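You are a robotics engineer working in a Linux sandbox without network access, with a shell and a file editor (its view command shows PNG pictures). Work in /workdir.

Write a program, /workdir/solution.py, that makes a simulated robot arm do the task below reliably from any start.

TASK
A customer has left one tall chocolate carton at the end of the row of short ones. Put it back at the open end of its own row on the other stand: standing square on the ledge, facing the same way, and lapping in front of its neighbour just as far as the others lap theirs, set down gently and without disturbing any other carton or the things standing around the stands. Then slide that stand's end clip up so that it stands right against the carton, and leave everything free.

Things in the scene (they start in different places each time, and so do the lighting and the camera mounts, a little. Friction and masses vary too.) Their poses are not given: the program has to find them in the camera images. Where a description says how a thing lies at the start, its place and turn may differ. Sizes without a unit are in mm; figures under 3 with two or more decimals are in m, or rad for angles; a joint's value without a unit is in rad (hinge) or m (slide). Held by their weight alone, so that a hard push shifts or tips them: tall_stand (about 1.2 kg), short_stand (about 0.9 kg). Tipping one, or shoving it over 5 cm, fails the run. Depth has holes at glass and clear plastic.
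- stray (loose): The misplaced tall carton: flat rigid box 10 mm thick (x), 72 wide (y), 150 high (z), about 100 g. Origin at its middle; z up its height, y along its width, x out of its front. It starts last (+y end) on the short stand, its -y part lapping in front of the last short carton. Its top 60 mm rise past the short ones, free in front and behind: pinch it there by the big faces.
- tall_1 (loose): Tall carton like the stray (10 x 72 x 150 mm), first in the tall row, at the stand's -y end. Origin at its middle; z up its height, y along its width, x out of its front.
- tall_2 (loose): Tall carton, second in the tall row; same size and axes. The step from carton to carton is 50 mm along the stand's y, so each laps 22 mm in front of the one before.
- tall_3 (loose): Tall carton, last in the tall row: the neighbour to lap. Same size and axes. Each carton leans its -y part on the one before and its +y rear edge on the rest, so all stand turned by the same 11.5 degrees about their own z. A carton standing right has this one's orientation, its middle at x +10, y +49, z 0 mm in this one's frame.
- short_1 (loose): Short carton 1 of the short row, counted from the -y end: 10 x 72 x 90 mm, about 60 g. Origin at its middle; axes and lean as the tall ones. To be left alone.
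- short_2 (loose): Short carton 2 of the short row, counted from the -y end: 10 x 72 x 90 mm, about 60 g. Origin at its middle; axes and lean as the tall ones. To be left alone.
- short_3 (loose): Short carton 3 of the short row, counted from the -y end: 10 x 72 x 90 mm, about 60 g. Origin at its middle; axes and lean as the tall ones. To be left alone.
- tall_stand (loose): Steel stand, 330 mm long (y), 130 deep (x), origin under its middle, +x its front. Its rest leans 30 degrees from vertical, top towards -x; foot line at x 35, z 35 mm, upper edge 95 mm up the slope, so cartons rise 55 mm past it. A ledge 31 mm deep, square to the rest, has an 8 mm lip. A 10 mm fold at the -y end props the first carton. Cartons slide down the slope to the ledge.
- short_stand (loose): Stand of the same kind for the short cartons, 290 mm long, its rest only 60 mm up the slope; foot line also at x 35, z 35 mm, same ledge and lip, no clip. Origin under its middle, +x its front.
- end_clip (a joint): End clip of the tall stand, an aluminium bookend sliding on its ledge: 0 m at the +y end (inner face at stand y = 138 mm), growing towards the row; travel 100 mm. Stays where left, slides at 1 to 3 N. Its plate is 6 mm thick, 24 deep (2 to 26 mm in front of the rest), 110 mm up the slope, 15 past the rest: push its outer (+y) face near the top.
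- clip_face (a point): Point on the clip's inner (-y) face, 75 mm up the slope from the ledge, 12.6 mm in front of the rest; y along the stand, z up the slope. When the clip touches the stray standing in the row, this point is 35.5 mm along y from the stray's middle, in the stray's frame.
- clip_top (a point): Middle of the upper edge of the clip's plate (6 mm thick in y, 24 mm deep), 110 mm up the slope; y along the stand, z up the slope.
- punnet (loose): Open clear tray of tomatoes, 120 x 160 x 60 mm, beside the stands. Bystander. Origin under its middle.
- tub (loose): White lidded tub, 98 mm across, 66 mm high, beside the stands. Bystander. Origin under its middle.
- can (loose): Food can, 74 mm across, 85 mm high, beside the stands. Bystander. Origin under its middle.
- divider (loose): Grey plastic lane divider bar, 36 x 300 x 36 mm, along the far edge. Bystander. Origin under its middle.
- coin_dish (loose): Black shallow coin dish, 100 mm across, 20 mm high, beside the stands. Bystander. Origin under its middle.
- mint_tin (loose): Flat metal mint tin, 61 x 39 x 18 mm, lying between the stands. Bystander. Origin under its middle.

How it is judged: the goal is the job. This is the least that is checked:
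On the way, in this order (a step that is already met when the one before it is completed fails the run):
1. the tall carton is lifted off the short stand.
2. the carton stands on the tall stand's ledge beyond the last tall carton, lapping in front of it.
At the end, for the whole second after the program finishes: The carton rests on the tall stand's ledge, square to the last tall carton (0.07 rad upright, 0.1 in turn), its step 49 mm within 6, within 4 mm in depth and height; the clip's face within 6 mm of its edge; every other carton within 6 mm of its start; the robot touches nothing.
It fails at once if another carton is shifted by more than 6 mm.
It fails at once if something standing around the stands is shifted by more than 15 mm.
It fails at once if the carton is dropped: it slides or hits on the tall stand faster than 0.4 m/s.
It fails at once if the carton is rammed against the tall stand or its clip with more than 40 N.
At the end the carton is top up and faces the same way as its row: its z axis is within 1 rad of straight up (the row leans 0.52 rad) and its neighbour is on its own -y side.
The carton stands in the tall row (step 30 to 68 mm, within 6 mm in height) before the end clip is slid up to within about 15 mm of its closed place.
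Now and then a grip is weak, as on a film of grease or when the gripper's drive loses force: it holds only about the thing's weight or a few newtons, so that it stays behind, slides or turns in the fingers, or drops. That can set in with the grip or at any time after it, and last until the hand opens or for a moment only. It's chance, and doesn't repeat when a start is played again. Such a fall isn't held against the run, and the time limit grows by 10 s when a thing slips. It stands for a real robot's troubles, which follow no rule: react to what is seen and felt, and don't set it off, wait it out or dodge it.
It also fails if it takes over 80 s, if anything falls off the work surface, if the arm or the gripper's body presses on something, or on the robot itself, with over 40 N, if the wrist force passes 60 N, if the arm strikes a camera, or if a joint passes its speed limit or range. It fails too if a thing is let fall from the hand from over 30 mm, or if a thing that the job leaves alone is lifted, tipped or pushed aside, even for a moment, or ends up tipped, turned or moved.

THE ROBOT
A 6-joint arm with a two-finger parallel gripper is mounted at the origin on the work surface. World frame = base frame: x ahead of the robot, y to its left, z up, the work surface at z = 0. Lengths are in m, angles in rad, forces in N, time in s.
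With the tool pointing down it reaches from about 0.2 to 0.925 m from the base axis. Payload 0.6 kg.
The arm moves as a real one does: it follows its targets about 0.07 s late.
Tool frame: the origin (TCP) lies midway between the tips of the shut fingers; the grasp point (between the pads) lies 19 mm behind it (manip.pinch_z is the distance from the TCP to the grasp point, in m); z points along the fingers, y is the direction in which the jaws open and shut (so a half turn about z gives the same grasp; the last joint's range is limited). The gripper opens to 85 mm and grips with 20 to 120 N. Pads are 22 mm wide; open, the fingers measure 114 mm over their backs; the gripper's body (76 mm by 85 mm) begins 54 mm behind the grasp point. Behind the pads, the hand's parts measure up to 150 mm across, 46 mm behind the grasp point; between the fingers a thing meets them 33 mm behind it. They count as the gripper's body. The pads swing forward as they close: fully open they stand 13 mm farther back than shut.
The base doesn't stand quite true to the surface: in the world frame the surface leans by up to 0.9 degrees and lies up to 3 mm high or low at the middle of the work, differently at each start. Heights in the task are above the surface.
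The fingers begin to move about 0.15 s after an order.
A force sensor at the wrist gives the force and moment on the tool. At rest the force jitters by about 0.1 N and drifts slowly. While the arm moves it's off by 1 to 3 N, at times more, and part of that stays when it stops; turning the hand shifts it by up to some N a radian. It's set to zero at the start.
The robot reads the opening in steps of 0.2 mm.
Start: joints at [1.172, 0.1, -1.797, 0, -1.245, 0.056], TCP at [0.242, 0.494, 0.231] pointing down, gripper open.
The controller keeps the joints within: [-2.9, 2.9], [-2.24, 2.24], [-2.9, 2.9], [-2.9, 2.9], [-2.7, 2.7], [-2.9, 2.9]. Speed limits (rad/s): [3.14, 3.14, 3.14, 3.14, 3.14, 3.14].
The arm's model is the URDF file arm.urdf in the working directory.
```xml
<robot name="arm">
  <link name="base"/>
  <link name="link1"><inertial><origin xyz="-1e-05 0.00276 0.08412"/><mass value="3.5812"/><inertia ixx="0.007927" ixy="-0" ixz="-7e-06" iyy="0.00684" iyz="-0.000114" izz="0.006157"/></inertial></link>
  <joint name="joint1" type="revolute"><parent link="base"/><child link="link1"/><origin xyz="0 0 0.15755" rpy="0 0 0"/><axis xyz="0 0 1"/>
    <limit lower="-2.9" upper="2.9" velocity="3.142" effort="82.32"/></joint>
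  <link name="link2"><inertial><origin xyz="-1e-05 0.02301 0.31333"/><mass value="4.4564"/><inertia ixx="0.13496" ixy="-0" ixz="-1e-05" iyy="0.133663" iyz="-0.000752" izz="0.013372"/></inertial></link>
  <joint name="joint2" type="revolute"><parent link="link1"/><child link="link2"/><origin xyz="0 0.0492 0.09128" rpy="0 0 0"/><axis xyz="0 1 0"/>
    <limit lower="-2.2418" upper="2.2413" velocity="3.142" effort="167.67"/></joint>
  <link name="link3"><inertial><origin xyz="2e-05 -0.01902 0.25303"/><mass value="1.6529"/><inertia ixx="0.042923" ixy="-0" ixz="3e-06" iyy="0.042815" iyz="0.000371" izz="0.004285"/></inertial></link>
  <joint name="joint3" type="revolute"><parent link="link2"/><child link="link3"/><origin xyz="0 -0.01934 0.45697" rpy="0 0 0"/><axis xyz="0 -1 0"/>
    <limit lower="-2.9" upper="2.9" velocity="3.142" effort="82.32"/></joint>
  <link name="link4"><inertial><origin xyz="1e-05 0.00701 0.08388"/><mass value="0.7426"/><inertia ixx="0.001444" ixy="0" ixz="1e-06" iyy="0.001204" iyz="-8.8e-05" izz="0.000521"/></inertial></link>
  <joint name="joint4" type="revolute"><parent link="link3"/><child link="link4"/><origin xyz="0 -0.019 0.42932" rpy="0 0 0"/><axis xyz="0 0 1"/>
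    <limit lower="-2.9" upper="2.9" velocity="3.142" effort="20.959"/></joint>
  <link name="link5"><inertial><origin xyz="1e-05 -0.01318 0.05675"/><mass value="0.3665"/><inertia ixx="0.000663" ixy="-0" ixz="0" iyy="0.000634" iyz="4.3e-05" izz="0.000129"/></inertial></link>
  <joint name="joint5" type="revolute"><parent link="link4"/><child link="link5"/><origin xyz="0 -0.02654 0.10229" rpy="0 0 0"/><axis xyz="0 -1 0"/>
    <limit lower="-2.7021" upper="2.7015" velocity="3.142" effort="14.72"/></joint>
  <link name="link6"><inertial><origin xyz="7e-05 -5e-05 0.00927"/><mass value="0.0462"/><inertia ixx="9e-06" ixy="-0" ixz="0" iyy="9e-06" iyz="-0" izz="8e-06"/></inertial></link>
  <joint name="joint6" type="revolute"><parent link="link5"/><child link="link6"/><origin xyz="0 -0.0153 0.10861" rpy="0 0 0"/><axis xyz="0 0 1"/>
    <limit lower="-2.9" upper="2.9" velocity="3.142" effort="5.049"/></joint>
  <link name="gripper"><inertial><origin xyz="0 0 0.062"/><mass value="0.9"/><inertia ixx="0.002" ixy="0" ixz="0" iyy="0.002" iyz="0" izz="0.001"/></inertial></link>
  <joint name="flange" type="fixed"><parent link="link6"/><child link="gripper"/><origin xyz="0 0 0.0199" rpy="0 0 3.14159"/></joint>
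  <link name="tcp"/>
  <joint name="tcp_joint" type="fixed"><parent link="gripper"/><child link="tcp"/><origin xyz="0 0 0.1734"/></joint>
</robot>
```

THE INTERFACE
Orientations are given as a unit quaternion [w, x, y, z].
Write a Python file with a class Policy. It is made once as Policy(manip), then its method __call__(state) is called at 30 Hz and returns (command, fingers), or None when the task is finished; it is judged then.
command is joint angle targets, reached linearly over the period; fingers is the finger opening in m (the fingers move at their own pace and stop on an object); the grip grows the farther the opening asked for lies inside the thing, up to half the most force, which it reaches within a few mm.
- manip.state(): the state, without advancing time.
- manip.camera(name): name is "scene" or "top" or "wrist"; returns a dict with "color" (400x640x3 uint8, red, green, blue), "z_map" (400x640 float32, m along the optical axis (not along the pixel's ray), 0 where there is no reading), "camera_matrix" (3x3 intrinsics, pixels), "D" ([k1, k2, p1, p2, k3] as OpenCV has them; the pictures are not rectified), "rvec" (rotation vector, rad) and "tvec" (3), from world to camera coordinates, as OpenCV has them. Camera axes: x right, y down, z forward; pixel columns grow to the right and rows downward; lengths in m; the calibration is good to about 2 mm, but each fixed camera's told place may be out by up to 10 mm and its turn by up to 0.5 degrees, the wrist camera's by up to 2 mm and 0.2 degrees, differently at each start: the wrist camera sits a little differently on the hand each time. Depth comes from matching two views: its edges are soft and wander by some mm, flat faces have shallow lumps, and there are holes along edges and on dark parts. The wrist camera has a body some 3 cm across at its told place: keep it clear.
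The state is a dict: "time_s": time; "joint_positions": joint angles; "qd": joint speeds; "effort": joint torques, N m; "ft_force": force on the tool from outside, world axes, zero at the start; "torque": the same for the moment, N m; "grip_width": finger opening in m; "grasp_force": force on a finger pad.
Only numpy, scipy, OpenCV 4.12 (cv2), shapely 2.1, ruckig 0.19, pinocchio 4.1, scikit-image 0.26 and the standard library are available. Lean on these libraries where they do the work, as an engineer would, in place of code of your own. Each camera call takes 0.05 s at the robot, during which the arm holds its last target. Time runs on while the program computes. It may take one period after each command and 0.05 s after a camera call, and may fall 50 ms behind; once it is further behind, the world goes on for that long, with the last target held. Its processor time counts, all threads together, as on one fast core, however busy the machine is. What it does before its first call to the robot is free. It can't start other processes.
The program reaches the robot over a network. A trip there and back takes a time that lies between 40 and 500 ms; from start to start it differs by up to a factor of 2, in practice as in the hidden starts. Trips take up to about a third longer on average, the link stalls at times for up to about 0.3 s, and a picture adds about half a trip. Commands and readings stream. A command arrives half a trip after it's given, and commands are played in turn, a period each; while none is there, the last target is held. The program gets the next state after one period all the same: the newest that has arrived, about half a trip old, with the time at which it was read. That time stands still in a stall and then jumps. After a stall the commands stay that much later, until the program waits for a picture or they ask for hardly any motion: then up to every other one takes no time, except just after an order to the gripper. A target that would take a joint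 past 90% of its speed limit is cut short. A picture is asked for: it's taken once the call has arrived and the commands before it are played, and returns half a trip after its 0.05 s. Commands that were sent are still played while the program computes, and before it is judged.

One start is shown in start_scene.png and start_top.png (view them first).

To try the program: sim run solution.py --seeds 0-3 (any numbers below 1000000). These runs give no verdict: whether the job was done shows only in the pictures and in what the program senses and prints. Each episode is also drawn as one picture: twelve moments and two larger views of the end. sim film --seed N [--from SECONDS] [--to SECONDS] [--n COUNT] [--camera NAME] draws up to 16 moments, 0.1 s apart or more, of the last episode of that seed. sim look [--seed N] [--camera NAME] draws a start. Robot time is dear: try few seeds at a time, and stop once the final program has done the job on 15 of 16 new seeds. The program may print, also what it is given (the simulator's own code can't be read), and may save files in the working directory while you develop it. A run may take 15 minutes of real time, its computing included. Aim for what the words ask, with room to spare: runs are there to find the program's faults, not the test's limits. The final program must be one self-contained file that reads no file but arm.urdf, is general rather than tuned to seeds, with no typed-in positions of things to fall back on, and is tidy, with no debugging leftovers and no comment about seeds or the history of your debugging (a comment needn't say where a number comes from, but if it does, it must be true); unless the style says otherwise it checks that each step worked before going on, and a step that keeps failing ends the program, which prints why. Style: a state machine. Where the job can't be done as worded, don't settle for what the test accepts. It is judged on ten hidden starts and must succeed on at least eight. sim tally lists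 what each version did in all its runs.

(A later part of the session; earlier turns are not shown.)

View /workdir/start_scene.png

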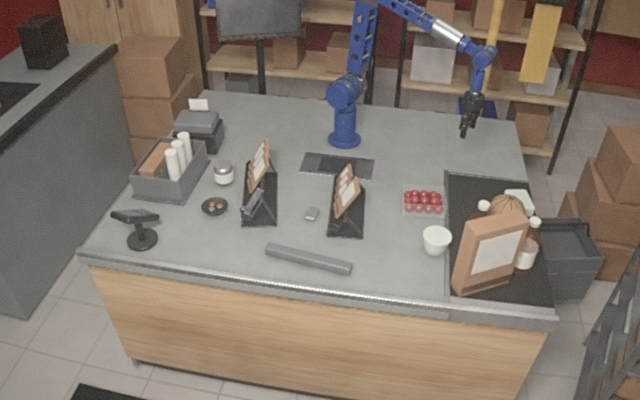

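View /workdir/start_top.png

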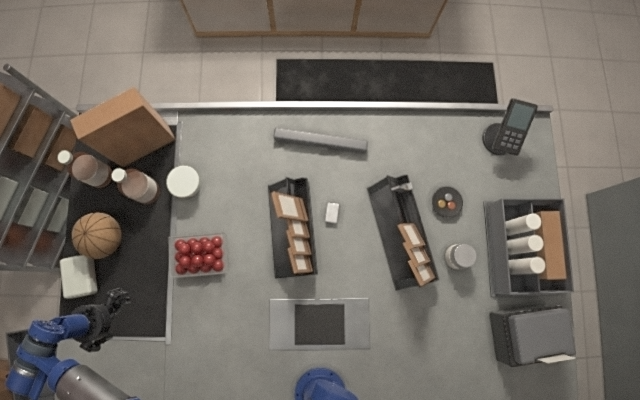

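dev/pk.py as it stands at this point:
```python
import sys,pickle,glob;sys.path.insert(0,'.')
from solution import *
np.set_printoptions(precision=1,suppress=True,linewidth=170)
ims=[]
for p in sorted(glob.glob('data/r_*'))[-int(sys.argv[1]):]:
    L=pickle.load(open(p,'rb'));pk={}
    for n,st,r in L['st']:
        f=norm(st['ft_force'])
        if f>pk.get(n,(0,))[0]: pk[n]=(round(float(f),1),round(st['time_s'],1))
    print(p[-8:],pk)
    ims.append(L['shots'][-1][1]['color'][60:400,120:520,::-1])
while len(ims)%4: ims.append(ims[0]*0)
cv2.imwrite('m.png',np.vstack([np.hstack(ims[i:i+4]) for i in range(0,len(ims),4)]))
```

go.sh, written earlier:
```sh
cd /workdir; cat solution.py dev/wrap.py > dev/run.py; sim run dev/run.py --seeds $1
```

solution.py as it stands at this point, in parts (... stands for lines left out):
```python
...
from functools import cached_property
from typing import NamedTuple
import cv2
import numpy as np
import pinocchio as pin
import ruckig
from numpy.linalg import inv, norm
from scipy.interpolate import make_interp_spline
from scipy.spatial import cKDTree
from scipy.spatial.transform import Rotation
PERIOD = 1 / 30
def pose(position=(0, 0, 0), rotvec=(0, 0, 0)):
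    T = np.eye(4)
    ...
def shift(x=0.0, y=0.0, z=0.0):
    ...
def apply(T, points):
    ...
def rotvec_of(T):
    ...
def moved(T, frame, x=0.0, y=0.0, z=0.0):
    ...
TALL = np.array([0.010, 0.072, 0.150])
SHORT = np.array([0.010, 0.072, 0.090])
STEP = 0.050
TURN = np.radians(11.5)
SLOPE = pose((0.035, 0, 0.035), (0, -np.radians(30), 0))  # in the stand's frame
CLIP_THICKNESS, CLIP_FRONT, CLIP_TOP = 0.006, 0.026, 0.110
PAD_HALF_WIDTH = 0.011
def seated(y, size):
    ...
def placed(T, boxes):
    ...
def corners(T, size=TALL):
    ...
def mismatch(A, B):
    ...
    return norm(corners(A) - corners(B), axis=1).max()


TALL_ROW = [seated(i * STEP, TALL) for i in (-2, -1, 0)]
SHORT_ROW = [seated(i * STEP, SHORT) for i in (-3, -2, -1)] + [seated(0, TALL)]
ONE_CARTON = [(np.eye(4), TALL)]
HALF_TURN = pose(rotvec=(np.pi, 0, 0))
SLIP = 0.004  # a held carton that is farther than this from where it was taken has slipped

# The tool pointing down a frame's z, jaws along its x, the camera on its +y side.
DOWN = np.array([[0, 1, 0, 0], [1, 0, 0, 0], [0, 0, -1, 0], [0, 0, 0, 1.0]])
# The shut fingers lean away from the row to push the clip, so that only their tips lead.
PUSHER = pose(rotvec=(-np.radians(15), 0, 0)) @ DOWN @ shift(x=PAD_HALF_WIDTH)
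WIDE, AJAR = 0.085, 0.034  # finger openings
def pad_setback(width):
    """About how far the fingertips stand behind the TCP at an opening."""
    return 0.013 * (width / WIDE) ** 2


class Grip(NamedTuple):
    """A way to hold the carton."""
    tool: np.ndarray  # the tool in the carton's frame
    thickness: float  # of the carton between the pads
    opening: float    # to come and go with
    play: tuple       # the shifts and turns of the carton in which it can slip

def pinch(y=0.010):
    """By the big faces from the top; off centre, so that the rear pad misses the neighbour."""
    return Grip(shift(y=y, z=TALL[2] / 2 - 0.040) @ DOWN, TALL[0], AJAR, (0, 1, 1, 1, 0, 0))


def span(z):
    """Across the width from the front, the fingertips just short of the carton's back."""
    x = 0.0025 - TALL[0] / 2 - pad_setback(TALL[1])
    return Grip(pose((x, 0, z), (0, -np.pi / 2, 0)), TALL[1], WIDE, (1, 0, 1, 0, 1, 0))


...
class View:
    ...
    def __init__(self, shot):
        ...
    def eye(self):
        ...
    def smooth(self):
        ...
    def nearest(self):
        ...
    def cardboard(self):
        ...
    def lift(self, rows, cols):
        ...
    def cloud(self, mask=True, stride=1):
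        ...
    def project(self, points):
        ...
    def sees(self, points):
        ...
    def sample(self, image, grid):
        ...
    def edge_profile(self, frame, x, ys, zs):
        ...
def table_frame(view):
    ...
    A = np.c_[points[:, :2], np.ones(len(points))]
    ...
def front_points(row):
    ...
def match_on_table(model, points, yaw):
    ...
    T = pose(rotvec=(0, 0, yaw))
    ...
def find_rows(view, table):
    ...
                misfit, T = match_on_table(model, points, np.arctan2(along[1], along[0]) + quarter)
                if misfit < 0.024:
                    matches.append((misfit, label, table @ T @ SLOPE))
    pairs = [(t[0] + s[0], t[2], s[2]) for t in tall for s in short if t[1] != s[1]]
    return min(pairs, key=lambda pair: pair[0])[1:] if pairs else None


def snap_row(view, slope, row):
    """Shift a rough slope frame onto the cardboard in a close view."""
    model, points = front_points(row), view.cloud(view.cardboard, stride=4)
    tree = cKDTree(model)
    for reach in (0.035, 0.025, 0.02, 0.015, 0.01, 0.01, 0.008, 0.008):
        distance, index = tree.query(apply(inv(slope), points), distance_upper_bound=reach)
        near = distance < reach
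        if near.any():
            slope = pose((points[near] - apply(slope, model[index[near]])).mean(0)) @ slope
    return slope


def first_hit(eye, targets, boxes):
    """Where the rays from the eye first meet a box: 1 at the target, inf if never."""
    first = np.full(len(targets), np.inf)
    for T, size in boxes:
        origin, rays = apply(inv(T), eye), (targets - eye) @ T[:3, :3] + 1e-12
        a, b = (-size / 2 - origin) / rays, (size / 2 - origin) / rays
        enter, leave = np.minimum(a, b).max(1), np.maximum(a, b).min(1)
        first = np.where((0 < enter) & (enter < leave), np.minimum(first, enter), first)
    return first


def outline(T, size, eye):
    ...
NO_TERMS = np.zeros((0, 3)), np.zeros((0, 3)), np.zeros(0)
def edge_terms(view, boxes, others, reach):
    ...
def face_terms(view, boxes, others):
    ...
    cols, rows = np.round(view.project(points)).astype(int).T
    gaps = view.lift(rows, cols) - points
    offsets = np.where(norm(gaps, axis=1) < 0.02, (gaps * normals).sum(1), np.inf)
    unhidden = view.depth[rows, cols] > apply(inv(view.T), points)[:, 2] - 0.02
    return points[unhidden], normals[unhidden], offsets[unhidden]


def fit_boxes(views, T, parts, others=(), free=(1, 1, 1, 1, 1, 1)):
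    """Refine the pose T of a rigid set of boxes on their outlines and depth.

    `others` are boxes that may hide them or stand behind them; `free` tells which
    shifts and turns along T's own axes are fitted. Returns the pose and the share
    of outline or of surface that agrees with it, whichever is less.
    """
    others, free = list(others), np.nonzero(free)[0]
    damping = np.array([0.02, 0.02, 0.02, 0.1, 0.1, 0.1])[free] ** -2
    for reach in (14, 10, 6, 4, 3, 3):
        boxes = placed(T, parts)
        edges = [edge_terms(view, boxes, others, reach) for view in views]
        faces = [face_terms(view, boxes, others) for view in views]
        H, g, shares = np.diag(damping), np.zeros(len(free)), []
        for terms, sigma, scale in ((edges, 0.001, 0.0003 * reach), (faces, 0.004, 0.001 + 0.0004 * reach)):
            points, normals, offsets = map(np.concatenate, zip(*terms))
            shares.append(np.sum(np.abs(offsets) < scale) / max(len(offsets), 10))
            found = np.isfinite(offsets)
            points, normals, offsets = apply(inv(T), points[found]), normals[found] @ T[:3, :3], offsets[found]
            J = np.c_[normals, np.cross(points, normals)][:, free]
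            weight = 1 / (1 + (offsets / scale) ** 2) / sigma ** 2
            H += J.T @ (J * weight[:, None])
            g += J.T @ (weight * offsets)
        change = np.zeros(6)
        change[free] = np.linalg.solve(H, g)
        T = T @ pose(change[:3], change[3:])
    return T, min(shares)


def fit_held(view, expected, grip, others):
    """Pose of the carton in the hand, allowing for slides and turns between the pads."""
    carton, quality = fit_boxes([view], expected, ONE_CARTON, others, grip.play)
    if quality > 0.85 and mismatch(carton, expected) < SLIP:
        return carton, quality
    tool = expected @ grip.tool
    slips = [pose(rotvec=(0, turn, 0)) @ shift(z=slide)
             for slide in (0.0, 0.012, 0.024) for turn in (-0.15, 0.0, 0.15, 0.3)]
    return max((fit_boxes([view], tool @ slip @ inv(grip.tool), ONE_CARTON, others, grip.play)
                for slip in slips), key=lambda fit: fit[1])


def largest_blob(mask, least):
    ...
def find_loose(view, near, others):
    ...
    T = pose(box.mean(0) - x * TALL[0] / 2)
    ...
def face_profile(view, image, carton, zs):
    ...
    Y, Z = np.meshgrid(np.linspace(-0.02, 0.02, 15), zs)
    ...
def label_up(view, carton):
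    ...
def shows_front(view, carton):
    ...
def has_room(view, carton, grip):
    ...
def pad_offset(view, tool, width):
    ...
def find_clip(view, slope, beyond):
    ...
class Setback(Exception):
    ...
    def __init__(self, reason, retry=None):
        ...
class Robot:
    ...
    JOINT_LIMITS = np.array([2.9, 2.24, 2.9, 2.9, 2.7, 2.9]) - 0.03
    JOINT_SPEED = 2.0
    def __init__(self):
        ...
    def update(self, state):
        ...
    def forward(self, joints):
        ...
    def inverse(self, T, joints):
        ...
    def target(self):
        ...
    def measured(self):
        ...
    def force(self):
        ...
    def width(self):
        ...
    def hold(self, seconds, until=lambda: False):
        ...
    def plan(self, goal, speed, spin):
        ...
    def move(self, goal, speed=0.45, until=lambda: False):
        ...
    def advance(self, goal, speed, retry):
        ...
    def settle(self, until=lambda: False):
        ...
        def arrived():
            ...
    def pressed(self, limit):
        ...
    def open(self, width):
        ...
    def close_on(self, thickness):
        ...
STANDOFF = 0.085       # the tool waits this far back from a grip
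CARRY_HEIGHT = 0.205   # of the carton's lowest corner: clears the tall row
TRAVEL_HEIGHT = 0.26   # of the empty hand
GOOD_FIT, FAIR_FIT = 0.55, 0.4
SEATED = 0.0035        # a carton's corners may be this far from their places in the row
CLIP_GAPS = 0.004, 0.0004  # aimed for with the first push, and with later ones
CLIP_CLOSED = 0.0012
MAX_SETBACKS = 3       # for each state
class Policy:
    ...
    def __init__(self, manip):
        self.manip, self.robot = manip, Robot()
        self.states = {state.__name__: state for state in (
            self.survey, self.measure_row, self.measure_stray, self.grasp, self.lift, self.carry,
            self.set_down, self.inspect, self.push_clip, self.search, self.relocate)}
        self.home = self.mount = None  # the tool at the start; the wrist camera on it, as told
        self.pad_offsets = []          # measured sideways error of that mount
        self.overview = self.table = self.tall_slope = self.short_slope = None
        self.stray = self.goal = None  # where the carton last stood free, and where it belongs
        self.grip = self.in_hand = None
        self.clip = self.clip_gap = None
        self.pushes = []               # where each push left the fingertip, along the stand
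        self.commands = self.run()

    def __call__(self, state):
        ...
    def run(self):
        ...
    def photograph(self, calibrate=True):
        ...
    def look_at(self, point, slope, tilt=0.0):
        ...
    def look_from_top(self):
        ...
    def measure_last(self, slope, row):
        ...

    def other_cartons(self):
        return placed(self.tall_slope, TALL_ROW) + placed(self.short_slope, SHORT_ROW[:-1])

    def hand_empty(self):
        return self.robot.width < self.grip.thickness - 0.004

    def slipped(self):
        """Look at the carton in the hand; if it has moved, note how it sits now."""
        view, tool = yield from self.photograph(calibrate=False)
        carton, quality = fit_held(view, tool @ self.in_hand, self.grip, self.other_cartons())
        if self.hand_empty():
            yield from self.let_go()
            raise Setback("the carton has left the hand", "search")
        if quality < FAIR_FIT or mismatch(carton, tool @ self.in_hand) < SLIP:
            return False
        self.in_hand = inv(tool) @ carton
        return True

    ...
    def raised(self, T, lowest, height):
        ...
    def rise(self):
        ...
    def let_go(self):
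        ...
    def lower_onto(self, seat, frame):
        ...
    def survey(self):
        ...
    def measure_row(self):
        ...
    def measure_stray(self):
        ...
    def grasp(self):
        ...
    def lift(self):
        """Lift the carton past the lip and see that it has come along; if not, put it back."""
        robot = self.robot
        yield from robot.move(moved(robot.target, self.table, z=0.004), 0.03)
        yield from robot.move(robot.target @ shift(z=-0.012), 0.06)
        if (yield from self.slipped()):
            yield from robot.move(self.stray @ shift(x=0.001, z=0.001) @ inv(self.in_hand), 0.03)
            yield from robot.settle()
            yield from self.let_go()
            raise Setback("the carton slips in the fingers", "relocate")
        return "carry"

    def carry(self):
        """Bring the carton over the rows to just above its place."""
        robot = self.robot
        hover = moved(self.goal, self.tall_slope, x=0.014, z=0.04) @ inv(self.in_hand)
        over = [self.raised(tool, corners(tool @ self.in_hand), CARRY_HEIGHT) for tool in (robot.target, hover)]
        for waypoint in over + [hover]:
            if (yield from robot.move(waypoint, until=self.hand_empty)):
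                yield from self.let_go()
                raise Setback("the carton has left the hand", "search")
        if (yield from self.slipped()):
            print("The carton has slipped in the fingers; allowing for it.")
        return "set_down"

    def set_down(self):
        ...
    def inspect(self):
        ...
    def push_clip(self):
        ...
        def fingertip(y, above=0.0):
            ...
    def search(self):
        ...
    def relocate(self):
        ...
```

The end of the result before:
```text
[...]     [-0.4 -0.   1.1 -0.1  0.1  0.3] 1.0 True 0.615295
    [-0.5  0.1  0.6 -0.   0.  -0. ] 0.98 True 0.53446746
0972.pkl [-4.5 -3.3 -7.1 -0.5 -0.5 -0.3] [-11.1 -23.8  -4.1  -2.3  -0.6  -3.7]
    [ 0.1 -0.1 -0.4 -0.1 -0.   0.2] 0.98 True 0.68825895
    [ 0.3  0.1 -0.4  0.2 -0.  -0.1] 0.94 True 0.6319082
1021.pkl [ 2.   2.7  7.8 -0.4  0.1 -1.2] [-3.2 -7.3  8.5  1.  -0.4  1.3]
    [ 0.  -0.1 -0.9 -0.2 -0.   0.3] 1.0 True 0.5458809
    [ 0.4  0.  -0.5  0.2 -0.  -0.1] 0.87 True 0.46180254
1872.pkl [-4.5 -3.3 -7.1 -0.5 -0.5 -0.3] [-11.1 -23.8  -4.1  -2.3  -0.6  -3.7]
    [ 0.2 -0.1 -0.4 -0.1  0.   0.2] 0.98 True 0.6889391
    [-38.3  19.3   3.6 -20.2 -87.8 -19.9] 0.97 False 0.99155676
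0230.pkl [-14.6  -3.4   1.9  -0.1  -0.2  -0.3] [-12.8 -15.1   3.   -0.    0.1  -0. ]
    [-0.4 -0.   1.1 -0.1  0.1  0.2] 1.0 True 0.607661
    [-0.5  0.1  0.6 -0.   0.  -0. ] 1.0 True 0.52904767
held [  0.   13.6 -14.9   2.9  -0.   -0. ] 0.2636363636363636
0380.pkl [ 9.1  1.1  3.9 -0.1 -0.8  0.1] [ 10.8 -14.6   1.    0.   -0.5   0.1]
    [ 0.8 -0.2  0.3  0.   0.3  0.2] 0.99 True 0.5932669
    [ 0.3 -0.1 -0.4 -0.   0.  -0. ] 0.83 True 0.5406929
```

```bash
cd /workdir; cat > dev/i.py <<'E'
import sys,pickle,glob,time;sys.path.insert(0,'.')
from solution import *
np.set_printoptions(precision=2,suppress=True,linewidth=170)
def d6(A,B):
    E=inv(A)@B;return np.r_[E[:3,3]*1e3,np.degrees(rotvec_of(E))].round(1)
L=pickle.load(open('data/r_1799214530230.pkl','rb'));V=L['v'];others=placed(V['tall_slope'],TALL_ROW)+placed(V['short_slope'],SHORT_ROW[:-1]);ims=[]
for i in (6,7):
    v=View(L['shots'][i][1]);v.T=v.T@shift(x=.0008);f=[f for f in L['fits'] if f[0]==i][0]
    c,q=fit_held(v,f[1],pinch(),others);print(d6(f[1],c),q)
    for t in edge_terms(v,[(c,TALL)],others,3),face_terms(v,[(c,TALL)],others): print((t[2]*1e3).round(1))
    im=cv2.resize(v.color[...,::-1],None,fx=3,fy=3)
    for p in v.project(outline(c,TALL,v.eye)[0]): cv2.circle(im,tuple(int(x) for x in np.round(p*3+1)),1,(0,255,0),-1)
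    ims.append(im[350:,750:1150])
cv2.imwrite('m.png',np.hstack(ims))
rng=np.random.default_rng(0)
for p in sorted(glob.glob('data/r_*'))[:5]:
    L=pickle.load(open(p,'rb'));V=L['v']
    for i,S,row in ((2,V['tall_slope'],TALL_ROW),(4,V['short_slope'],SHORT_ROW)):
        v=View(L['shots'][i][1]);o=[]
        for k in range(12):
            P=pose(S[:3,3])@pose(rng.uniform(-1,1,3)*(.035,.025,.012),(0,0,rng.uniform(-.1,.1)))@pose(rotvec=rotvec_of(S))
            T,q=fit_boxes([v],snap_row(v,P,row),row);o.append('%.0f/%.2f'%(mismatch(T,S)*1e3,q))
        print(*o)
E
python3 dev/i.py
```

View /workdir/m.png

```text
[ -0.    3.3 -15.   -1.7  -0.   -0. ] 0.5555555555555556
[ 0.  -0.  -0.1  inf  inf -0.5 -0.5 -0.5 -0.5 -0.4 -0.4 -0.4 -0.3 -0.3 -0.3 -0.3 -0.3 -0.5 -0.5 -0.2 -0.4 -0.3 -0.4 -0.5  inf  inf  inf  inf  inf  inf  inf  inf  inf
  inf  inf  inf  inf  inf  0.8  0.7  0.8  0.8  0.8  0.7  0.7  0.7  0.6  0.6  0.6  0.6  0.5  0.5  0.5  0.4  0.3  0.2  0.2  0.3  0.1  0.2  0.1  0.   0.  -0.  -0.1 -0.
 -0.2  inf  inf  inf  inf  inf  inf  inf  inf  inf  inf  inf  inf  inf  inf  inf  inf  inf  inf  inf  inf  inf -1.2 -1.1 -1.  -1.  -1.  -1.  -0.9 -1.  -1.  -1.  -1.
 -1.  -1.  -1.  -0.9 -0.9 -0.9 -0.8 -0.8 -0.8 -0.8 -0.8 -0.8 -0.7 -0.7 -0.7 -0.7 -0.6 -0.6]
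[-0.3 -0.2 -0.4 -0.4 -0.2 -0.6 -0.8 -1.  -1.4 -2.  -2.  -2.1 -2.1 -2.  -2.1 -2.1 -2.3 -2.6 -2.6 -2.8 -3.4 -3.4 -3.7 -3.6 -4.3 -0.3 -1.6 -0.6  0.1  0.8  0.6 -0.1  0.9
  0.4]
[  0.    1.9 -15.6  -0.2   0.   -0. ] 0.9708029197080292
[-0.2 -0.3 -0.1 -0.3  0.3  0.3  0.3  0.1 -0.2 -0.4 -0.4 -0.5 -0.5 -0.5 -0.5 -0.3  0.1  0.3  0.1  0.1  0.  -0.  -0.3 -0.5 -0.6 -0.7 -0.6 -0.7 -0.7 -0.6  inf -0.2  0.
 -0.   0.  -0.1 -0.1  inf  0.6  0.7  0.7  0.7  0.6  0.5  0.5  0.4  0.5  0.5  0.5  0.4  0.4  0.5  0.5  0.4  0.4  0.4  0.4  0.4  0.3  0.4  0.4  0.3  0.3  0.3  0.3  0.3
  0.2  0.2  0.3  0.2  0.2  0.3  0.2  0.2  0.2  0.2  0.2  0.   0.1  0.1 -0.1  0.1 -0.1  0.  -0.2 -0.1 -0.2  inf  inf -0.7 -0.7 -0.6 -0.9 -1.  -0.6 -0.5 -0.5 -0.6 -0.8
 -0.7 -0.7 -0.7 -0.7 -0.6 -0.6 -0.5 -0.4 -0.5 -0.6 -0.6 -0.7 -0.7 -0.7 -0.5 -0.5 -0.5 -0.5 -0.5 -0.5 -0.6 -0.6 -0.6 -0.6 -0.6 -0.5 -0.5 -0.5 -0.3 -0.3 -0.3 -0.3 -0.3
 -0.3 -0.3 -0.3 -0.2 -0.2]
[-0.8 -0.2 -0.2 -0.2 -0.2 -0.6 -0.2 -0.4 -0.7 -0.8 -0.9 -0.7 -0.5 -0.2 -0.4  0.2 -0.6 -0.8 -0.8 -1.  -1.  -1.  -0.5 -0.8 -0.2 -0.   0.  -0.3 -0.2 -0.   0.8  0.4 -0.6]
1/0.97 7/0.42 1/0.97 26/0.10 11/0.40 27/0.26 1/0.97 1/0.97 16/0.36 1/0.97 1/0.97 1/0.97
13/0.40 7/0.46 1/0.96 1/0.96 1/0.96 1/0.96 1/0.96 1/0.96 1/0.96 1/0.96 1/0.96 14/0.39
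2/0.94 2/0.94 2/0.94 20/0.32 2/0.94 24/0.11 2/0.94 2/0.94 17/0.37 2/0.89 27/0.24 2/0.94
1/0.94 1/0.94 14/0.43 26/0.10 1/0.94 1/0.94 26/0.15 1/0.94 1/0.94 15/0.40 1/0.94 1/0.94
1/0.98 22/0.29 1/0.98 1/0.98 1/0.98 11/0.42 9/0.41 24/0.11 26/0.10 1/0.98 1/0.98 1/0.98
2/0.98 16/0.28 13/0.38 16/0.42 10/0.46 2/0.98 2/0.98 2/0.98 1/0.98 17/0.20 1/0.98 14/0.42
1/0.89 1/0.89 16/0.36 23/0.27 1/0.89 21/0.06 1/0.90 1/0.89 1/0.89 1/0.89 1/0.89 1/0.89
13/0.47 16/0.38 0/0.97 0/0.97 0/0.97 0/0.97 13/0.46 20/0.17 17/0.43 0/0.97 13/0.39 28/0.17
2/0.43 16/0.30 2/0.88 2/0.88 2/0.88 2/0.88 14/0.36 35/0.06 11/0.35 2/0.88 2/0.88 14/0.36
1/0.97 1/0.97 1/0.97 1/0.97 1/0.97 1/0.97 30/0.15 20/0.40 1/0.97 1/0.97 1/0.97 8/0.49
```

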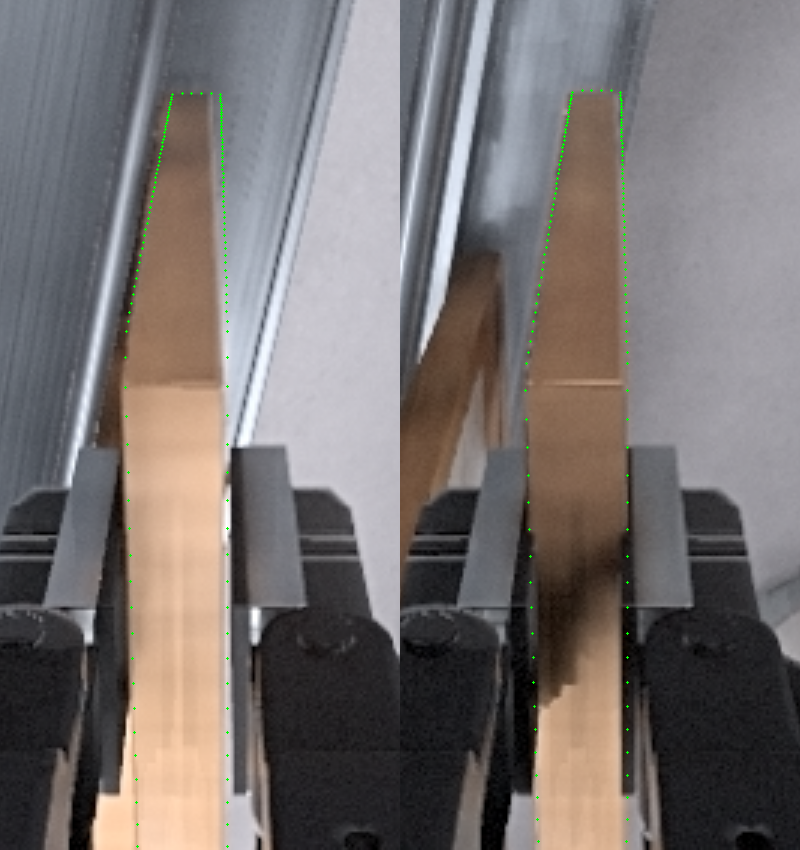

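```bash
cd /workdir; python3 - <<'E'
s=open('solution.py').read()
a=s.index("def snap_row");b=s.index("def first_hit")
s=s[:a]+'''def snap_row(view, slope, row):
    """Shift a rough slope frame so that the row's top, end and front meet those in a close view."""
    points = apply(inv(slope), view.cloud(view.cardboard, stride=3))
    points = points[(np.abs(points - (0.012, 0, 0.12)) < (0.06, 0.11, 0.09)).all(1)]
    if len(points) < 100:
        return slope
    end, top = np.percentile(points[:, 1:], 99.5, axis=0)
    last = points[points[:, 1] > end - STEP]
    model = corners(*row[-1])
    front = np.median(last[:, 0]) - model[:, 0].mean() - TALL[0] / 4
    return slope @ shift(front, end - model[:, 1].max(), top - model[:, 2].max())


'''+s[b:]
open('solution.py','w').write(s)
E
sed -i '/^L=pickle.load(open(.data.r_1799214530230/,/^cv2.imwrite/d' dev/i.py
cat >> dev/i.py <<'E'
for p in sorted(glob.glob('data/r_*')):
    L=pickle.load(open(p,'rb'));V=L['v'];others=placed(V['tall_slope'],TALL_ROW)+placed(V['short_slope'],SHORT_ROW[:-1])
    M=V['mount'];v=View(L['shots'][2][1]);off=pad_offset(v,v.T@inv(M),.085)
    for i,(n,k,st) in enumerate(L['shots']):
        if n=='wrist' and .008<st['grip_width']<.013:
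            v=View(k);v.T=moved(v.T,v.T@inv(M),y=-off);E=[f for f in L['fits'] if f[0]==i][0][1]
            g=pinch();a=fit_held(v,E,g,others);b=fit_held(v,E,g._replace(play=(1,)*6),others)
            print(p[-8:],d6(E,a[0]),round(a[1],2),d6(E,b[0]),round(b[1],2),'%.1f %.1f'%(mismatch(E,a[0])*1e3,mismatch(E,b[0])*1e3))
E
python3 dev/i.py
```

```text
1/0.97 1/0.97 1/0.97 1/0.97 1/0.97 1/0.97 1/0.97 1/0.97 1/0.97 1/0.97 1/0.97 1/0.97
1/0.96 1/0.96 1/0.96 1/0.96 1/0.96 1/0.96 1/0.96 1/0.96 1/0.96 1/0.96 1/0.96 1/0.96
2/0.94 2/0.94 2/0.94 2/0.94 2/0.94 2/0.94 2/0.94 2/0.94 2/0.94 2/0.94 2/0.94 2/0.94
1/0.94 1/0.94 1/0.94 1/0.94 1/0.94 1/0.94 1/0.94 1/0.94 1/0.94 1/0.94 1/0.94 1/0.94
1/0.98 1/0.98 1/0.98 1/0.98 1/0.98 1/0.98 1/0.98 1/0.98 1/0.98 1/0.98 1/0.98 1/0.98
2/0.98 2/0.98 2/0.98 2/0.98 2/0.98 2/0.98 2/0.98 2/0.98 2/0.98 2/0.98 2/0.98 2/0.98
1/0.89 1/0.89 1/0.89 1/0.89 1/0.89 1/0.89 1/0.89 1/0.89 1/0.89 1/0.89 1/0.89 1/0.89
0/0.97 0/0.97 0/0.97 0/0.97 0/0.97 0/0.97 0/0.97 0/0.97 0/0.97 0/0.97 0/0.97 0/0.97
2/0.88 2/0.88 2/0.88 2/0.88 2/0.88 2/0.88 2/0.88 2/0.88 2/0.88 2/0.88 2/0.88 2/0.88
1/0.97 1/0.97 1/0.97 1/0.97 1/0.97 1/0.97 1/0.97 1/0.97 1/0.97 1/0.97 1/0.97 1/0.97
6873.pkl [ 0.   1.9  0.7 -0.3  0.  -0. ] 0.99 [ 0.1  1.9  0.9 -0.2  0.   0.1] 0.99 2.4 2.4
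6873.pkl [ 0.   1.4  0.   0.   0.  -0. ] 0.97 [-0.1  1.2 -0.2  0.1 -0.   0. ] 0.97 1.4 1.4
0962.pkl [ 0.   1.1  1.3 -0.  -0.  -0. ] 0.96 [-0.3  1.   1.3  0.   0.1 -0.2] 0.96 1.8 1.7
0962.pkl [ 0.   0.9  1.3  0.2 -0.   0. ] 0.97 [-0.3  0.6  1.2  0.3  0.1 -0. ] 0.98 1.8 1.8
0971.pkl [-0.   2.2 -1.3  0.4 -0.   0. ] 0.88 [-0.2  1.9 -1.5  0.6  0.  -0. ] 0.88 3.2 3.2
0971.pkl [ 0.   2.3 -0.9  0.4  0.  -0. ] 0.96 [-0.3  1.8 -1.4  0.6  0.1 -0. ] 0.96 3.1 3.2
0972.pkl [ 0.   1.3 -0.5  0.1 -0.  -0. ] 0.96 [-0.1  1.2 -0.5  0.2  0.  -0. ] 0.96 1.5 1.5
0972.pkl [ 0.   1.2 -0.6  0.3  0.  -0. ] 0.99 [ 0.1  1.1 -0.6  0.4 -0.1  0.3] 0.99 1.7 1.8
1021.pkl [ 0.   1.8  0.3 -0.  -0.  -0. ] 0.96 [-0.1  1.9  0.7 -0.  -0.1 -0. ] 0.97 1.9 2.0
1021.pkl [ 0.   1.6  0.4  0.1 -0.  -0. ] 0.98 [-0.   1.5  0.3  0.2 -0.1 -0. ] 0.98 1.8 1.8
1872.pkl [ 0.   1.3 -0.3  0.1 -0.   0. ] 0.96 [-0.1  1.2 -0.3  0.2  0.   0. ] 0.96 1.4 1.4
0230.pkl [  0.    3.3 -15.   -1.7  -0.    0. ] 0.56 [ -1.4   1.  -15.4   0.1   0.7  -0.1] 0.96 17.0 15.7
0230.pkl [ -0.    1.9 -15.5  -0.2   0.    0. ] 0.97 [ -0.5   1.  -16.1   0.2   0.2  -0.1] 0.98 15.8 16.4
0380.pkl [ 0.   1.   1.5  0.1  0.  -0. ] 0.95 [-0.3  0.9  1.1  0.1  0.1 -0.1] 0.95 1.9 1.6
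0380.pkl [ 0.   0.8  1.2  0.3  0.  -0. ] 0.98 [-0.3  0.5  0.8  0.4  0.1 -0.1] 0.98 1.8 1.5
0380.pkl [ 0.   0.1 -9.9 13.2 -0.   0. ] 0.99 [-0.4  0.1 -9.5 13.2 -0.1 -0.4] 0.99 25.7 25.5
0380.pkl [ 0.   2.1  0.4 -0.1  0.   0. ] 0.93 [-0.2  2.2  0.7 -0.  -0.  -0.2] 0.94 2.2 2.3
0380.pkl [-0.   2.   0.7  0.2 -0.  -0. ] 0.98 [-0.1  1.9  0.4  0.2 -0.  -0.1] 0.98 2.4 2.3
```

```bash
cd /workdir; python3 - <<'E'
s=open('solution.py').read()
def rep(a,b):
    global s
    assert s.count(a)==1,a
    s=s.replace(a,b)
rep("    play: tuple       # the shifts and turns of the carton in which it can slip\n","")
rep(", AJAR, (0, 1, 1, 1, 0, 0))",", AJAR)")
rep(", WIDE, (1, 0, 1, 0, 1, 0))",", WIDE)")
s=s.replace(", others, grip.play)",", others)")
rep("others=(), free=(1, 1, 1, 1, 1, 1))","others=())")
rep('''    `others` are boxes that may hide them or stand behind them; `free` tells which
    shifts and turns along T's own axes are fitted. Returns the pose and the share
    of outline or of surface that agrees with it, whichever is less.
''','''    `others` are boxes that may hide them or stand behind them. Returns the pose and
    the share of outline or of surface that agrees with it, whichever is less.
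''')
rep("    others, free = list(others), np.nonzero(free)[0]\n","    others = list(others)\n")
rep("0.1, 0.1])[free] ** -2","0.1, 0.1]) ** -2")
rep("np.zeros(len(free)), []","np.zeros(6), []")
rep("normals)][:, free]","normals)]")
rep('''        change = np.zeros(6)
        change[free] = np.linalg.solve(H, g)
''','''        change = np.linalg.solve(H, g)
''')
rep("SLIP = 0.004","SLIP = 0.005")
rep("def slipped(self):","def slipped(self, least=SLIP):")
rep("tool @ self.in_hand) < SLIP:","tool @ self.in_hand) < least:")
rep("            yield from self.slipped()\n","            yield from self.slipped(least=0.0)\n")
open('solution.py','w').write(s)
E
sh dev/go.sh 10-17; python3 dev/pk.py 8
```

View /workdir/m.png

```text
seed 10: ran (72.03 s, 1.13 s of it while the program computed)
  peaks (forces smoothed over 0.04 s; joint_speed as a share of its limit): {'wrist_N': 7.3, 'joint_speed': 0.56}
  printed:
       pads [-0.7 -0.7 -0.8 -0.7 -0.8] tall [0.53 0.04] short [ 0.6  -0.18] minq 0.95
       held [-0.5  5.5 -2.1  4.2  0.2 -0.3] 0.96
    Setback in lift: the carton slips in the fingers; going on with relocate.
       relocated [ 595.99 -152.44  105.37] up [ 0.47 -0.11  0.87] vs goal [ 185.7  -17.4 -105.9    7.5   -1.5   14.1]
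       held [ -0.6   0.3 -15.4   0.2   0.3   0. ] 0.99
    Setback in lift: the carton slips in the fingers; going on with relocate.
       relocated [ 596.2  -151.59  105.24] up [ 0.47 -0.11  0.88] vs goal [ 184.9  -17.1 -105.6    7.6   -1.4   14.4]
       held [ 1.2  0.2  0.3  0.1 -0.3  1.8] 0.91
       held [ 0.2  0.2  0.1  0.3 -0.3  0. ] 0.98
       stray-goal [-1.8 -0.2  0.6 -0.1  0.   0.8] clip gap 65.0 row [-1.7 -0.8  1.  -0.3  0.3  0.6]
       stray-goal [-2.1 -0.6  0.7 -0.1  0.   0.8] clip gap 3.3 row [-1.9 -1.   0.7 -0.3  0.2  0.9]
       stray-goal [-2.1 -0.6  0.6 -0.1  0.   0.9] clip gap 0.2 row [-1.9 -1.1  0.8 -0.3  0.3  1. ]
    Done: the carton stands in its row with the clip against it.
    0:survey 1:measure_row 6:measure_stray 10:grasp 14:lift 18:relocate 23:grasp 27:lift 31:relocate 36:grasp 40:lift 41:carry 45:set_down 51:inspect 53:push_clip 61:inspect 63:push_clip 68:inspect /workdir/data/r_1799214845968.pkl
seed 11: ran (46.18 s, 0.58 s of it while the program computed)
  peaks (forces smoothed over 0.04 s; joint_speed as a share of its limit): {'wrist_N': 7.93, 'joint_speed': 0.43}
  printed:
       pads [0.9 1.  1.  1.  1.1] tall [0.47 0.1 ] short [ 0.53 -0.16] minq 0.82
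       held [ 0.   1.5  0.4  0.1 -0.2 -0.3] 0.99
       held [ 0.3  1.3  0.3  0.4 -0.3  0.2] 0.99
       stray-goal [-2.1  0.9  0.6 -0.1  0.   0.4] clip gap 65.3 row [-1.4 -3.1  1.2 -1.1  0.   0.2]
       stray-goal [-2.5  0.6  0.7  0.   0.2  0.7] clip gap 2.3 row [-2.  -1.8  0.7 -0.4  0.1  1.1]
       stray-goal [-2.4  0.5  0.7 -0.   0.1  0.6] clip gap 1.1 row [-1.4 -1.6  0.4 -0.3 -0.4  1. ]
    Done: the carton stands in its row with the clip against it.
    0:survey 1:measure_row 6:measure_stray 10:grasp 14:lift 15:carry 20:set_down 24:inspect 27:push_clip 35:inspect 37:push_clip 42:inspect /workdir/data/r_1799214845930.pkl
seed 12: ran (61.99 s, 0.69 s of it while the program computed)
  peaks (forces smoothed over 0.04 s; joint_speed as a share of its limit): {'wrist_N': 7.58, 'joint_speed': 0.57}
  printed:
       pads [0.3 0.4 0.2 0.3 0.3] tall [ 0.39 -0.33] short [0.48 0.22] minq 0.73
       held [-0.3  1.2  1.6 -0.   0.1 -0.6] 0.97
       held [-0.1  1.2  1.8  0.1  0.1 -0.3] 0.99
    Setback in inspect: the carton doesn't stand right; going on with relocate.
       relocated [ 438.27 -306.45  111.95] up [ 0.49 -0.1   0.87] vs goal [-0.1 -1.6  2.2  0.6  0.7  0.4]
       held [-0.3  2.4  0.5 -0.1  0.1 -0.7] 0.98
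       held [-0.1  2.7  0.4 -0.1  0.  -0.3] 0.97
       stray-goal [ 0.1 -0.1  2.2  0.4  0.9  0.2] clip gap 45.0 row [ 4.   0.3  1.7 -0.2 -1.8 -8.4]
       stray-goal [ 0.2 -0.2  1.9  0.5  0.7 -0. ] clip gap 3.9 row [0.1 1.9 1.6 0.6 0.4 0.2]
       stray-goal [ 0.3 -0.3  1.9  0.5  0.7  0.1] clip gap 0.9 row [0.4 1.4 1.6 0.3 0.3 0.1]
    Done: the carton stands in its row with the clip against it.
    0:survey 0:measure_row 6:measure_stray 10:grasp 13:lift 15:carry 19:set_down 24:inspect 26:relocate 30:grasp 34:lift 35:carry 38:set_down 42:inspect 44:push_clip 51:inspect 53:push_clip 58:inspect /workdir/data/r_1799214845951.pkl
seed 13: ran (44.47 s, 0.6 s of it while the program computed)
  peaks (forces smoothed over 0.04 s; joint_speed as a share of its limit): {'wrist_N': 6.44, 'joint_speed': 0.51}
  printed:
       pads [1.4 1.4 1.5 1.4 1.4] tall [ 0.4  -0.22] short [0.53 0.05] minq 0.96
       held [-0.1  0.9  1.8  0.2  0.  -0.3] 0.97
       held [ 0.1  0.8  1.4  0.2 -0.2  0.1] 0.95
       stray-goal [-1.1 -0.4  0.1 -0.2 -0.   1.2] clip gap 63.6 row [-1.  -0.9  0.2 -0.3  0.1  0.6]
       stray-goal [-1.4 -0.7 -0.  -0.1  0.   1. ] clip gap 3.3 row [-0.9 -1.  -0.1 -0.2 -0.1  1.1]
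       stray-goal [-1.4 -0.7 -0.  -0.1 -0.   1.1] clip gap 0.7 row [-1.  -0.7  0.  -0.1 -0.   0.9]
    Done: the carton stands in its row with the clip against it.
    0:survey 1:measure_row 6:measure_stray 10:grasp 13:lift 15:carry 19:set_down 24:inspect 26:push_clip 33:inspect 36:push_clip 41:inspect /workdir/data/r_1799214845957.pkl
seed 14: ran (45.21 s, 0.61 s of it while the program computed)
  peaks (forces smoothed over 0.04 s; joint_speed as a share of its limit): {'wrist_N': 6.99, 'joint_speed': 0.5}
  printed:
       pads [0.9 1.  1.  1.  1. ] tall [ 0.52 -0.23] short [0.63 0.16] minq 0.91
       held [-0.1  1.2  0.7  0.1  0.  -0.2] 0.92
       held [ 0.   1.   1.   0.4 -0.1  0.1] 0.88
       stray-goal [-1.3  0.5  0.5 -0.1 -0.3  0.9] clip gap 67.4 row [  4.7   3.2  -0.    1.   -3.3 -10.2]
       stray-goal [-1.3  0.   0.4 -0.2 -0.2  0.9] clip gap 2.8 row [-0.5  2.4  0.1  1.  -0.5  0.3]
       stray-goal [-1.2 -0.   0.3 -0.4 -0.3  1.1] clip gap 1.0 row [-0.3  0.3  0.1  0.2 -0.6  0.6]
    Done: the carton stands in its row with the clip against it.
    0:survey 1:measure_row 6:measure_stray 10:grasp 13:lift 15:carry 19:set_down 24:inspect 26:push_clip 34:inspect 36:push_clip 42:inspect /workdir/data/r_1799214894429.pkl
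seed 15: ran (68.41 s, 0.82 s of it while the program computed)
  peaks (forces smoothed over 0.04 s; joint_speed as a share of its limit): {'wrist_N': 6.68, 'joint_speed': 0.52}
  printed:
       pads [ 2.9 -1.3 -2.2 -1.3 -1.3] tall [0.43 0.09] short [ 0.51 -0.24] minq 0.78
       held [-0.1  3.8  0.   1.7 -0.  -0.4] 0.86
    Setback in lift: the carton slips in the fingers; going on with relocate.
       relocated [ 506.77 -218.85  102.36] up [ 0.48 -0.11  0.87] vs goal [ 291.8   -6.9 -165.7    3.1   -0.9    7.6]
       held [ 0.3  2.2  1.3  0.3 -0.   0.1] 0.89
       held [ 0.1  2.2  1.3  0.4 -0.1 -0.2] 0.92
       stray-goal [-0.1  0.7 -1.   0.1  0.1  1.4] clip gap 65.6 row [ 0.6  0.2 -0.9  0.3 -0.   0.5]
       stray-goal [-0.3  0.4 -1.1  0.2  0.2  1.4] clip gap 3.5 row [-0.9  8.2 -1.8  3.5  0.3  1.4]
    Setback in inspect: the clip is still 1.5 mm off; going on with push_clip.
       stray-goal [-0.3  0.3 -1.1  0.3  0.1  1.5] clip gap -0.4 row [ 0.3  3.  -1.6  1.4 -0.1  1.5]
    Done: the carton stands in its row with the clip against it.
    0:survey 1:measure_row 6:measure_stray 11:grasp 14:lift 18:relocate 23:grasp 27:lift 29:carry 33:set_down 39:inspect 41:push_clip 49:inspect 52:push_clip 57:inspect 59:push_clip 65:inspect /workdir/data/r_1799214895357.pkl
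seed 16: ran (44.24 s, 0.51 s of it while the program computed)
  peaks (forces smoothed over 0.04 s; joint_speed as a share of its limit): {'wrist_N': 2.08, 'joint_speed': 0.55}
  printed:
       pads [0.1 0.1 0.1 0.1 0.2] tall [ 0.39 -0.24] short [0.47 0.24] minq 0.71
       held [-0.1  1.3  1.9  0.3 -0.1 -0.6] 0.94
       held [ 0.2  1.2  2.   0.4 -0.2 -0.1] 0.95
       stray-goal [-1.8 -0.6  0.7  0.3  0.1  1.3] clip gap 46.7 row [ 4.6 17.8 -1.3  7.  -3.4 -7.6]
       stray-goal [-2.1 -1.1  0.8  0.1  0.2  1.2] clip gap 2.5 row [-3.1  6.7  0.2  2.9  0.6  1.7]
       stray-goal [-2.  -1.1  0.8  0.1  0.2  1.2] clip gap 0.9 row [-1.8  2.8  0.5  1.4  0.1  0.9]
    Done: the carton stands in its row with the clip against it.
    0:survey 1:measure_row 6:measure_stray 10:grasp 13:lift 15:carry 19:set_down 24:inspect 26:push_clip 33:inspect 35:push_clip 41:inspect /workdir/data/r_1799214914541.pkl
seed 17: ran (4.61 s, 0.68 s of it while the program computed)
  peaks (forces smoothed over 0.04 s; joint_speed as a share of its limit): {'wrist_N': 0.03, 'joint_speed': 0.0}
  printed:
    Setback in survey: the two rows are not to be seen; going on with survey.
    Setback in survey: the two rows are not to be seen; going on with survey.
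    Setback in survey: the two rows are not to be seen; going on with survey.
    Giving up in survey: the two rows are not to be seen.
    0:survey 1:survey 1:survey 1:survey /workdir/data/r_1799214933817.pkl
seed 10 drawn, picture: /workdir/pics/film_22_10.png
seed 11 drawn, picture: /workdir/pics/film_22_11.png
seed 12 drawn, picture: /workdir/pics/film_22_12.png
seed 13 drawn, picture: /workdir/pics/film_22_13.png
seed 14 drawn, picture: /workdir/pics/film_22_14.png
seed 15 drawn, picture: /workdir/pics/film_22_15.png
seed 16 drawn, picture: /workdir/pics/film_22_16.png
seed 17 drawn, picture: /workdir/pics/film_22_17.png
8 run
5930.pkl {'survey': (0.1, 0.0), 'measure_row': (4.3, 2.8), 'measure_stray': (4.3, 7.1), 'grasp': (2.6, 11.2), 'lift': (2.0, 14.3), 'carry': (3.4, 16.5), 'set_down': (8.5, 23.2), 'inspect': (4.6, 43.6), 'push_clip': (4.5, 28.0)}
5951.pkl {'survey': (0.2, 0.1), 'measure_row': (6.3, 3.0), 'measure_stray': (5.0, 7.2), 'grasp': (2.5, 13.2), 'lift': (1.6, 14.4), 'carry': (3.9, 17.9), 'set_down': (8.2, 40.8), 'inspect': (4.1, 24.9), 'relocate': (2.9, 28.8), 'push_clip': (3.7, 45.3)}
5957.pkl {'survey': (0.1, 0.1), 'measure_row': (4.0, 3.2), 'measure_stray': (3.8, 7.0), 'grasp': (3.5, 12.9), 'lift': (2.1, 13.9), 'carry': (4.4, 17.9), 'set_down': (7.2, 22.4), 'inspect': (4.1, 34.2), 'push_clip': (5.1, 27.1)}
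5968.pkl {'survey': (0.1, 0.1), 'measure_row': (3.7, 2.7), 'measure_stray': (6.8, 7.2), 'grasp': (3.4, 39.7), 'lift': (3.0, 18.2), 'relocate': (4.8, 33.0), 'carry': (3.6, 42.3), 'set_down': (7.2, 49.3), 'inspect': (3.2, 61.9), 'push_clip': (3.5, 64.0)}
4429.pkl {'survey': (0.2, 0.1), 'measure_row': (4.2, 3.0), 'measure_stray': (3.4, 6.8), 'grasp': (1.9, 10.9), 'lift': (2.1, 14.1), 'carry': (3.9, 16.6), 'set_down': (7.3, 22.9), 'inspect': (4.1, 35.0), 'push_clip': (3.2, 27.3)}
5357.pkl {'survey': (0.1, 0.1), 'measure_row': (3.5, 2.1), 'measure_stray': (4.6, 7.8), 'grasp': (2.0, 11.6), 'lift': (3.0, 18.2), 'relocate': (3.6, 22.6), 'carry': (3.8, 30.9), 'set_down': (7.2, 37.9), 'inspect': (3.9, 58.4), 'push_clip': (3.5, 52.4)}
4541.pkl {'survey': (0.1, 0.1), 'measure_row': (5.7, 3.2), 'measure_stray': (4.5, 7.5), 'grasp': (2.9, 10.9), 'lift': (1.8, 14.1), 'carry': (4.0, 17.1), 'set_down': (2.4, 22.7), 'inspect': (3.9, 33.9), 'push_clip': (3.7, 27.3)}
3817.pkl {'survey': (0.1, 0.0)}
```

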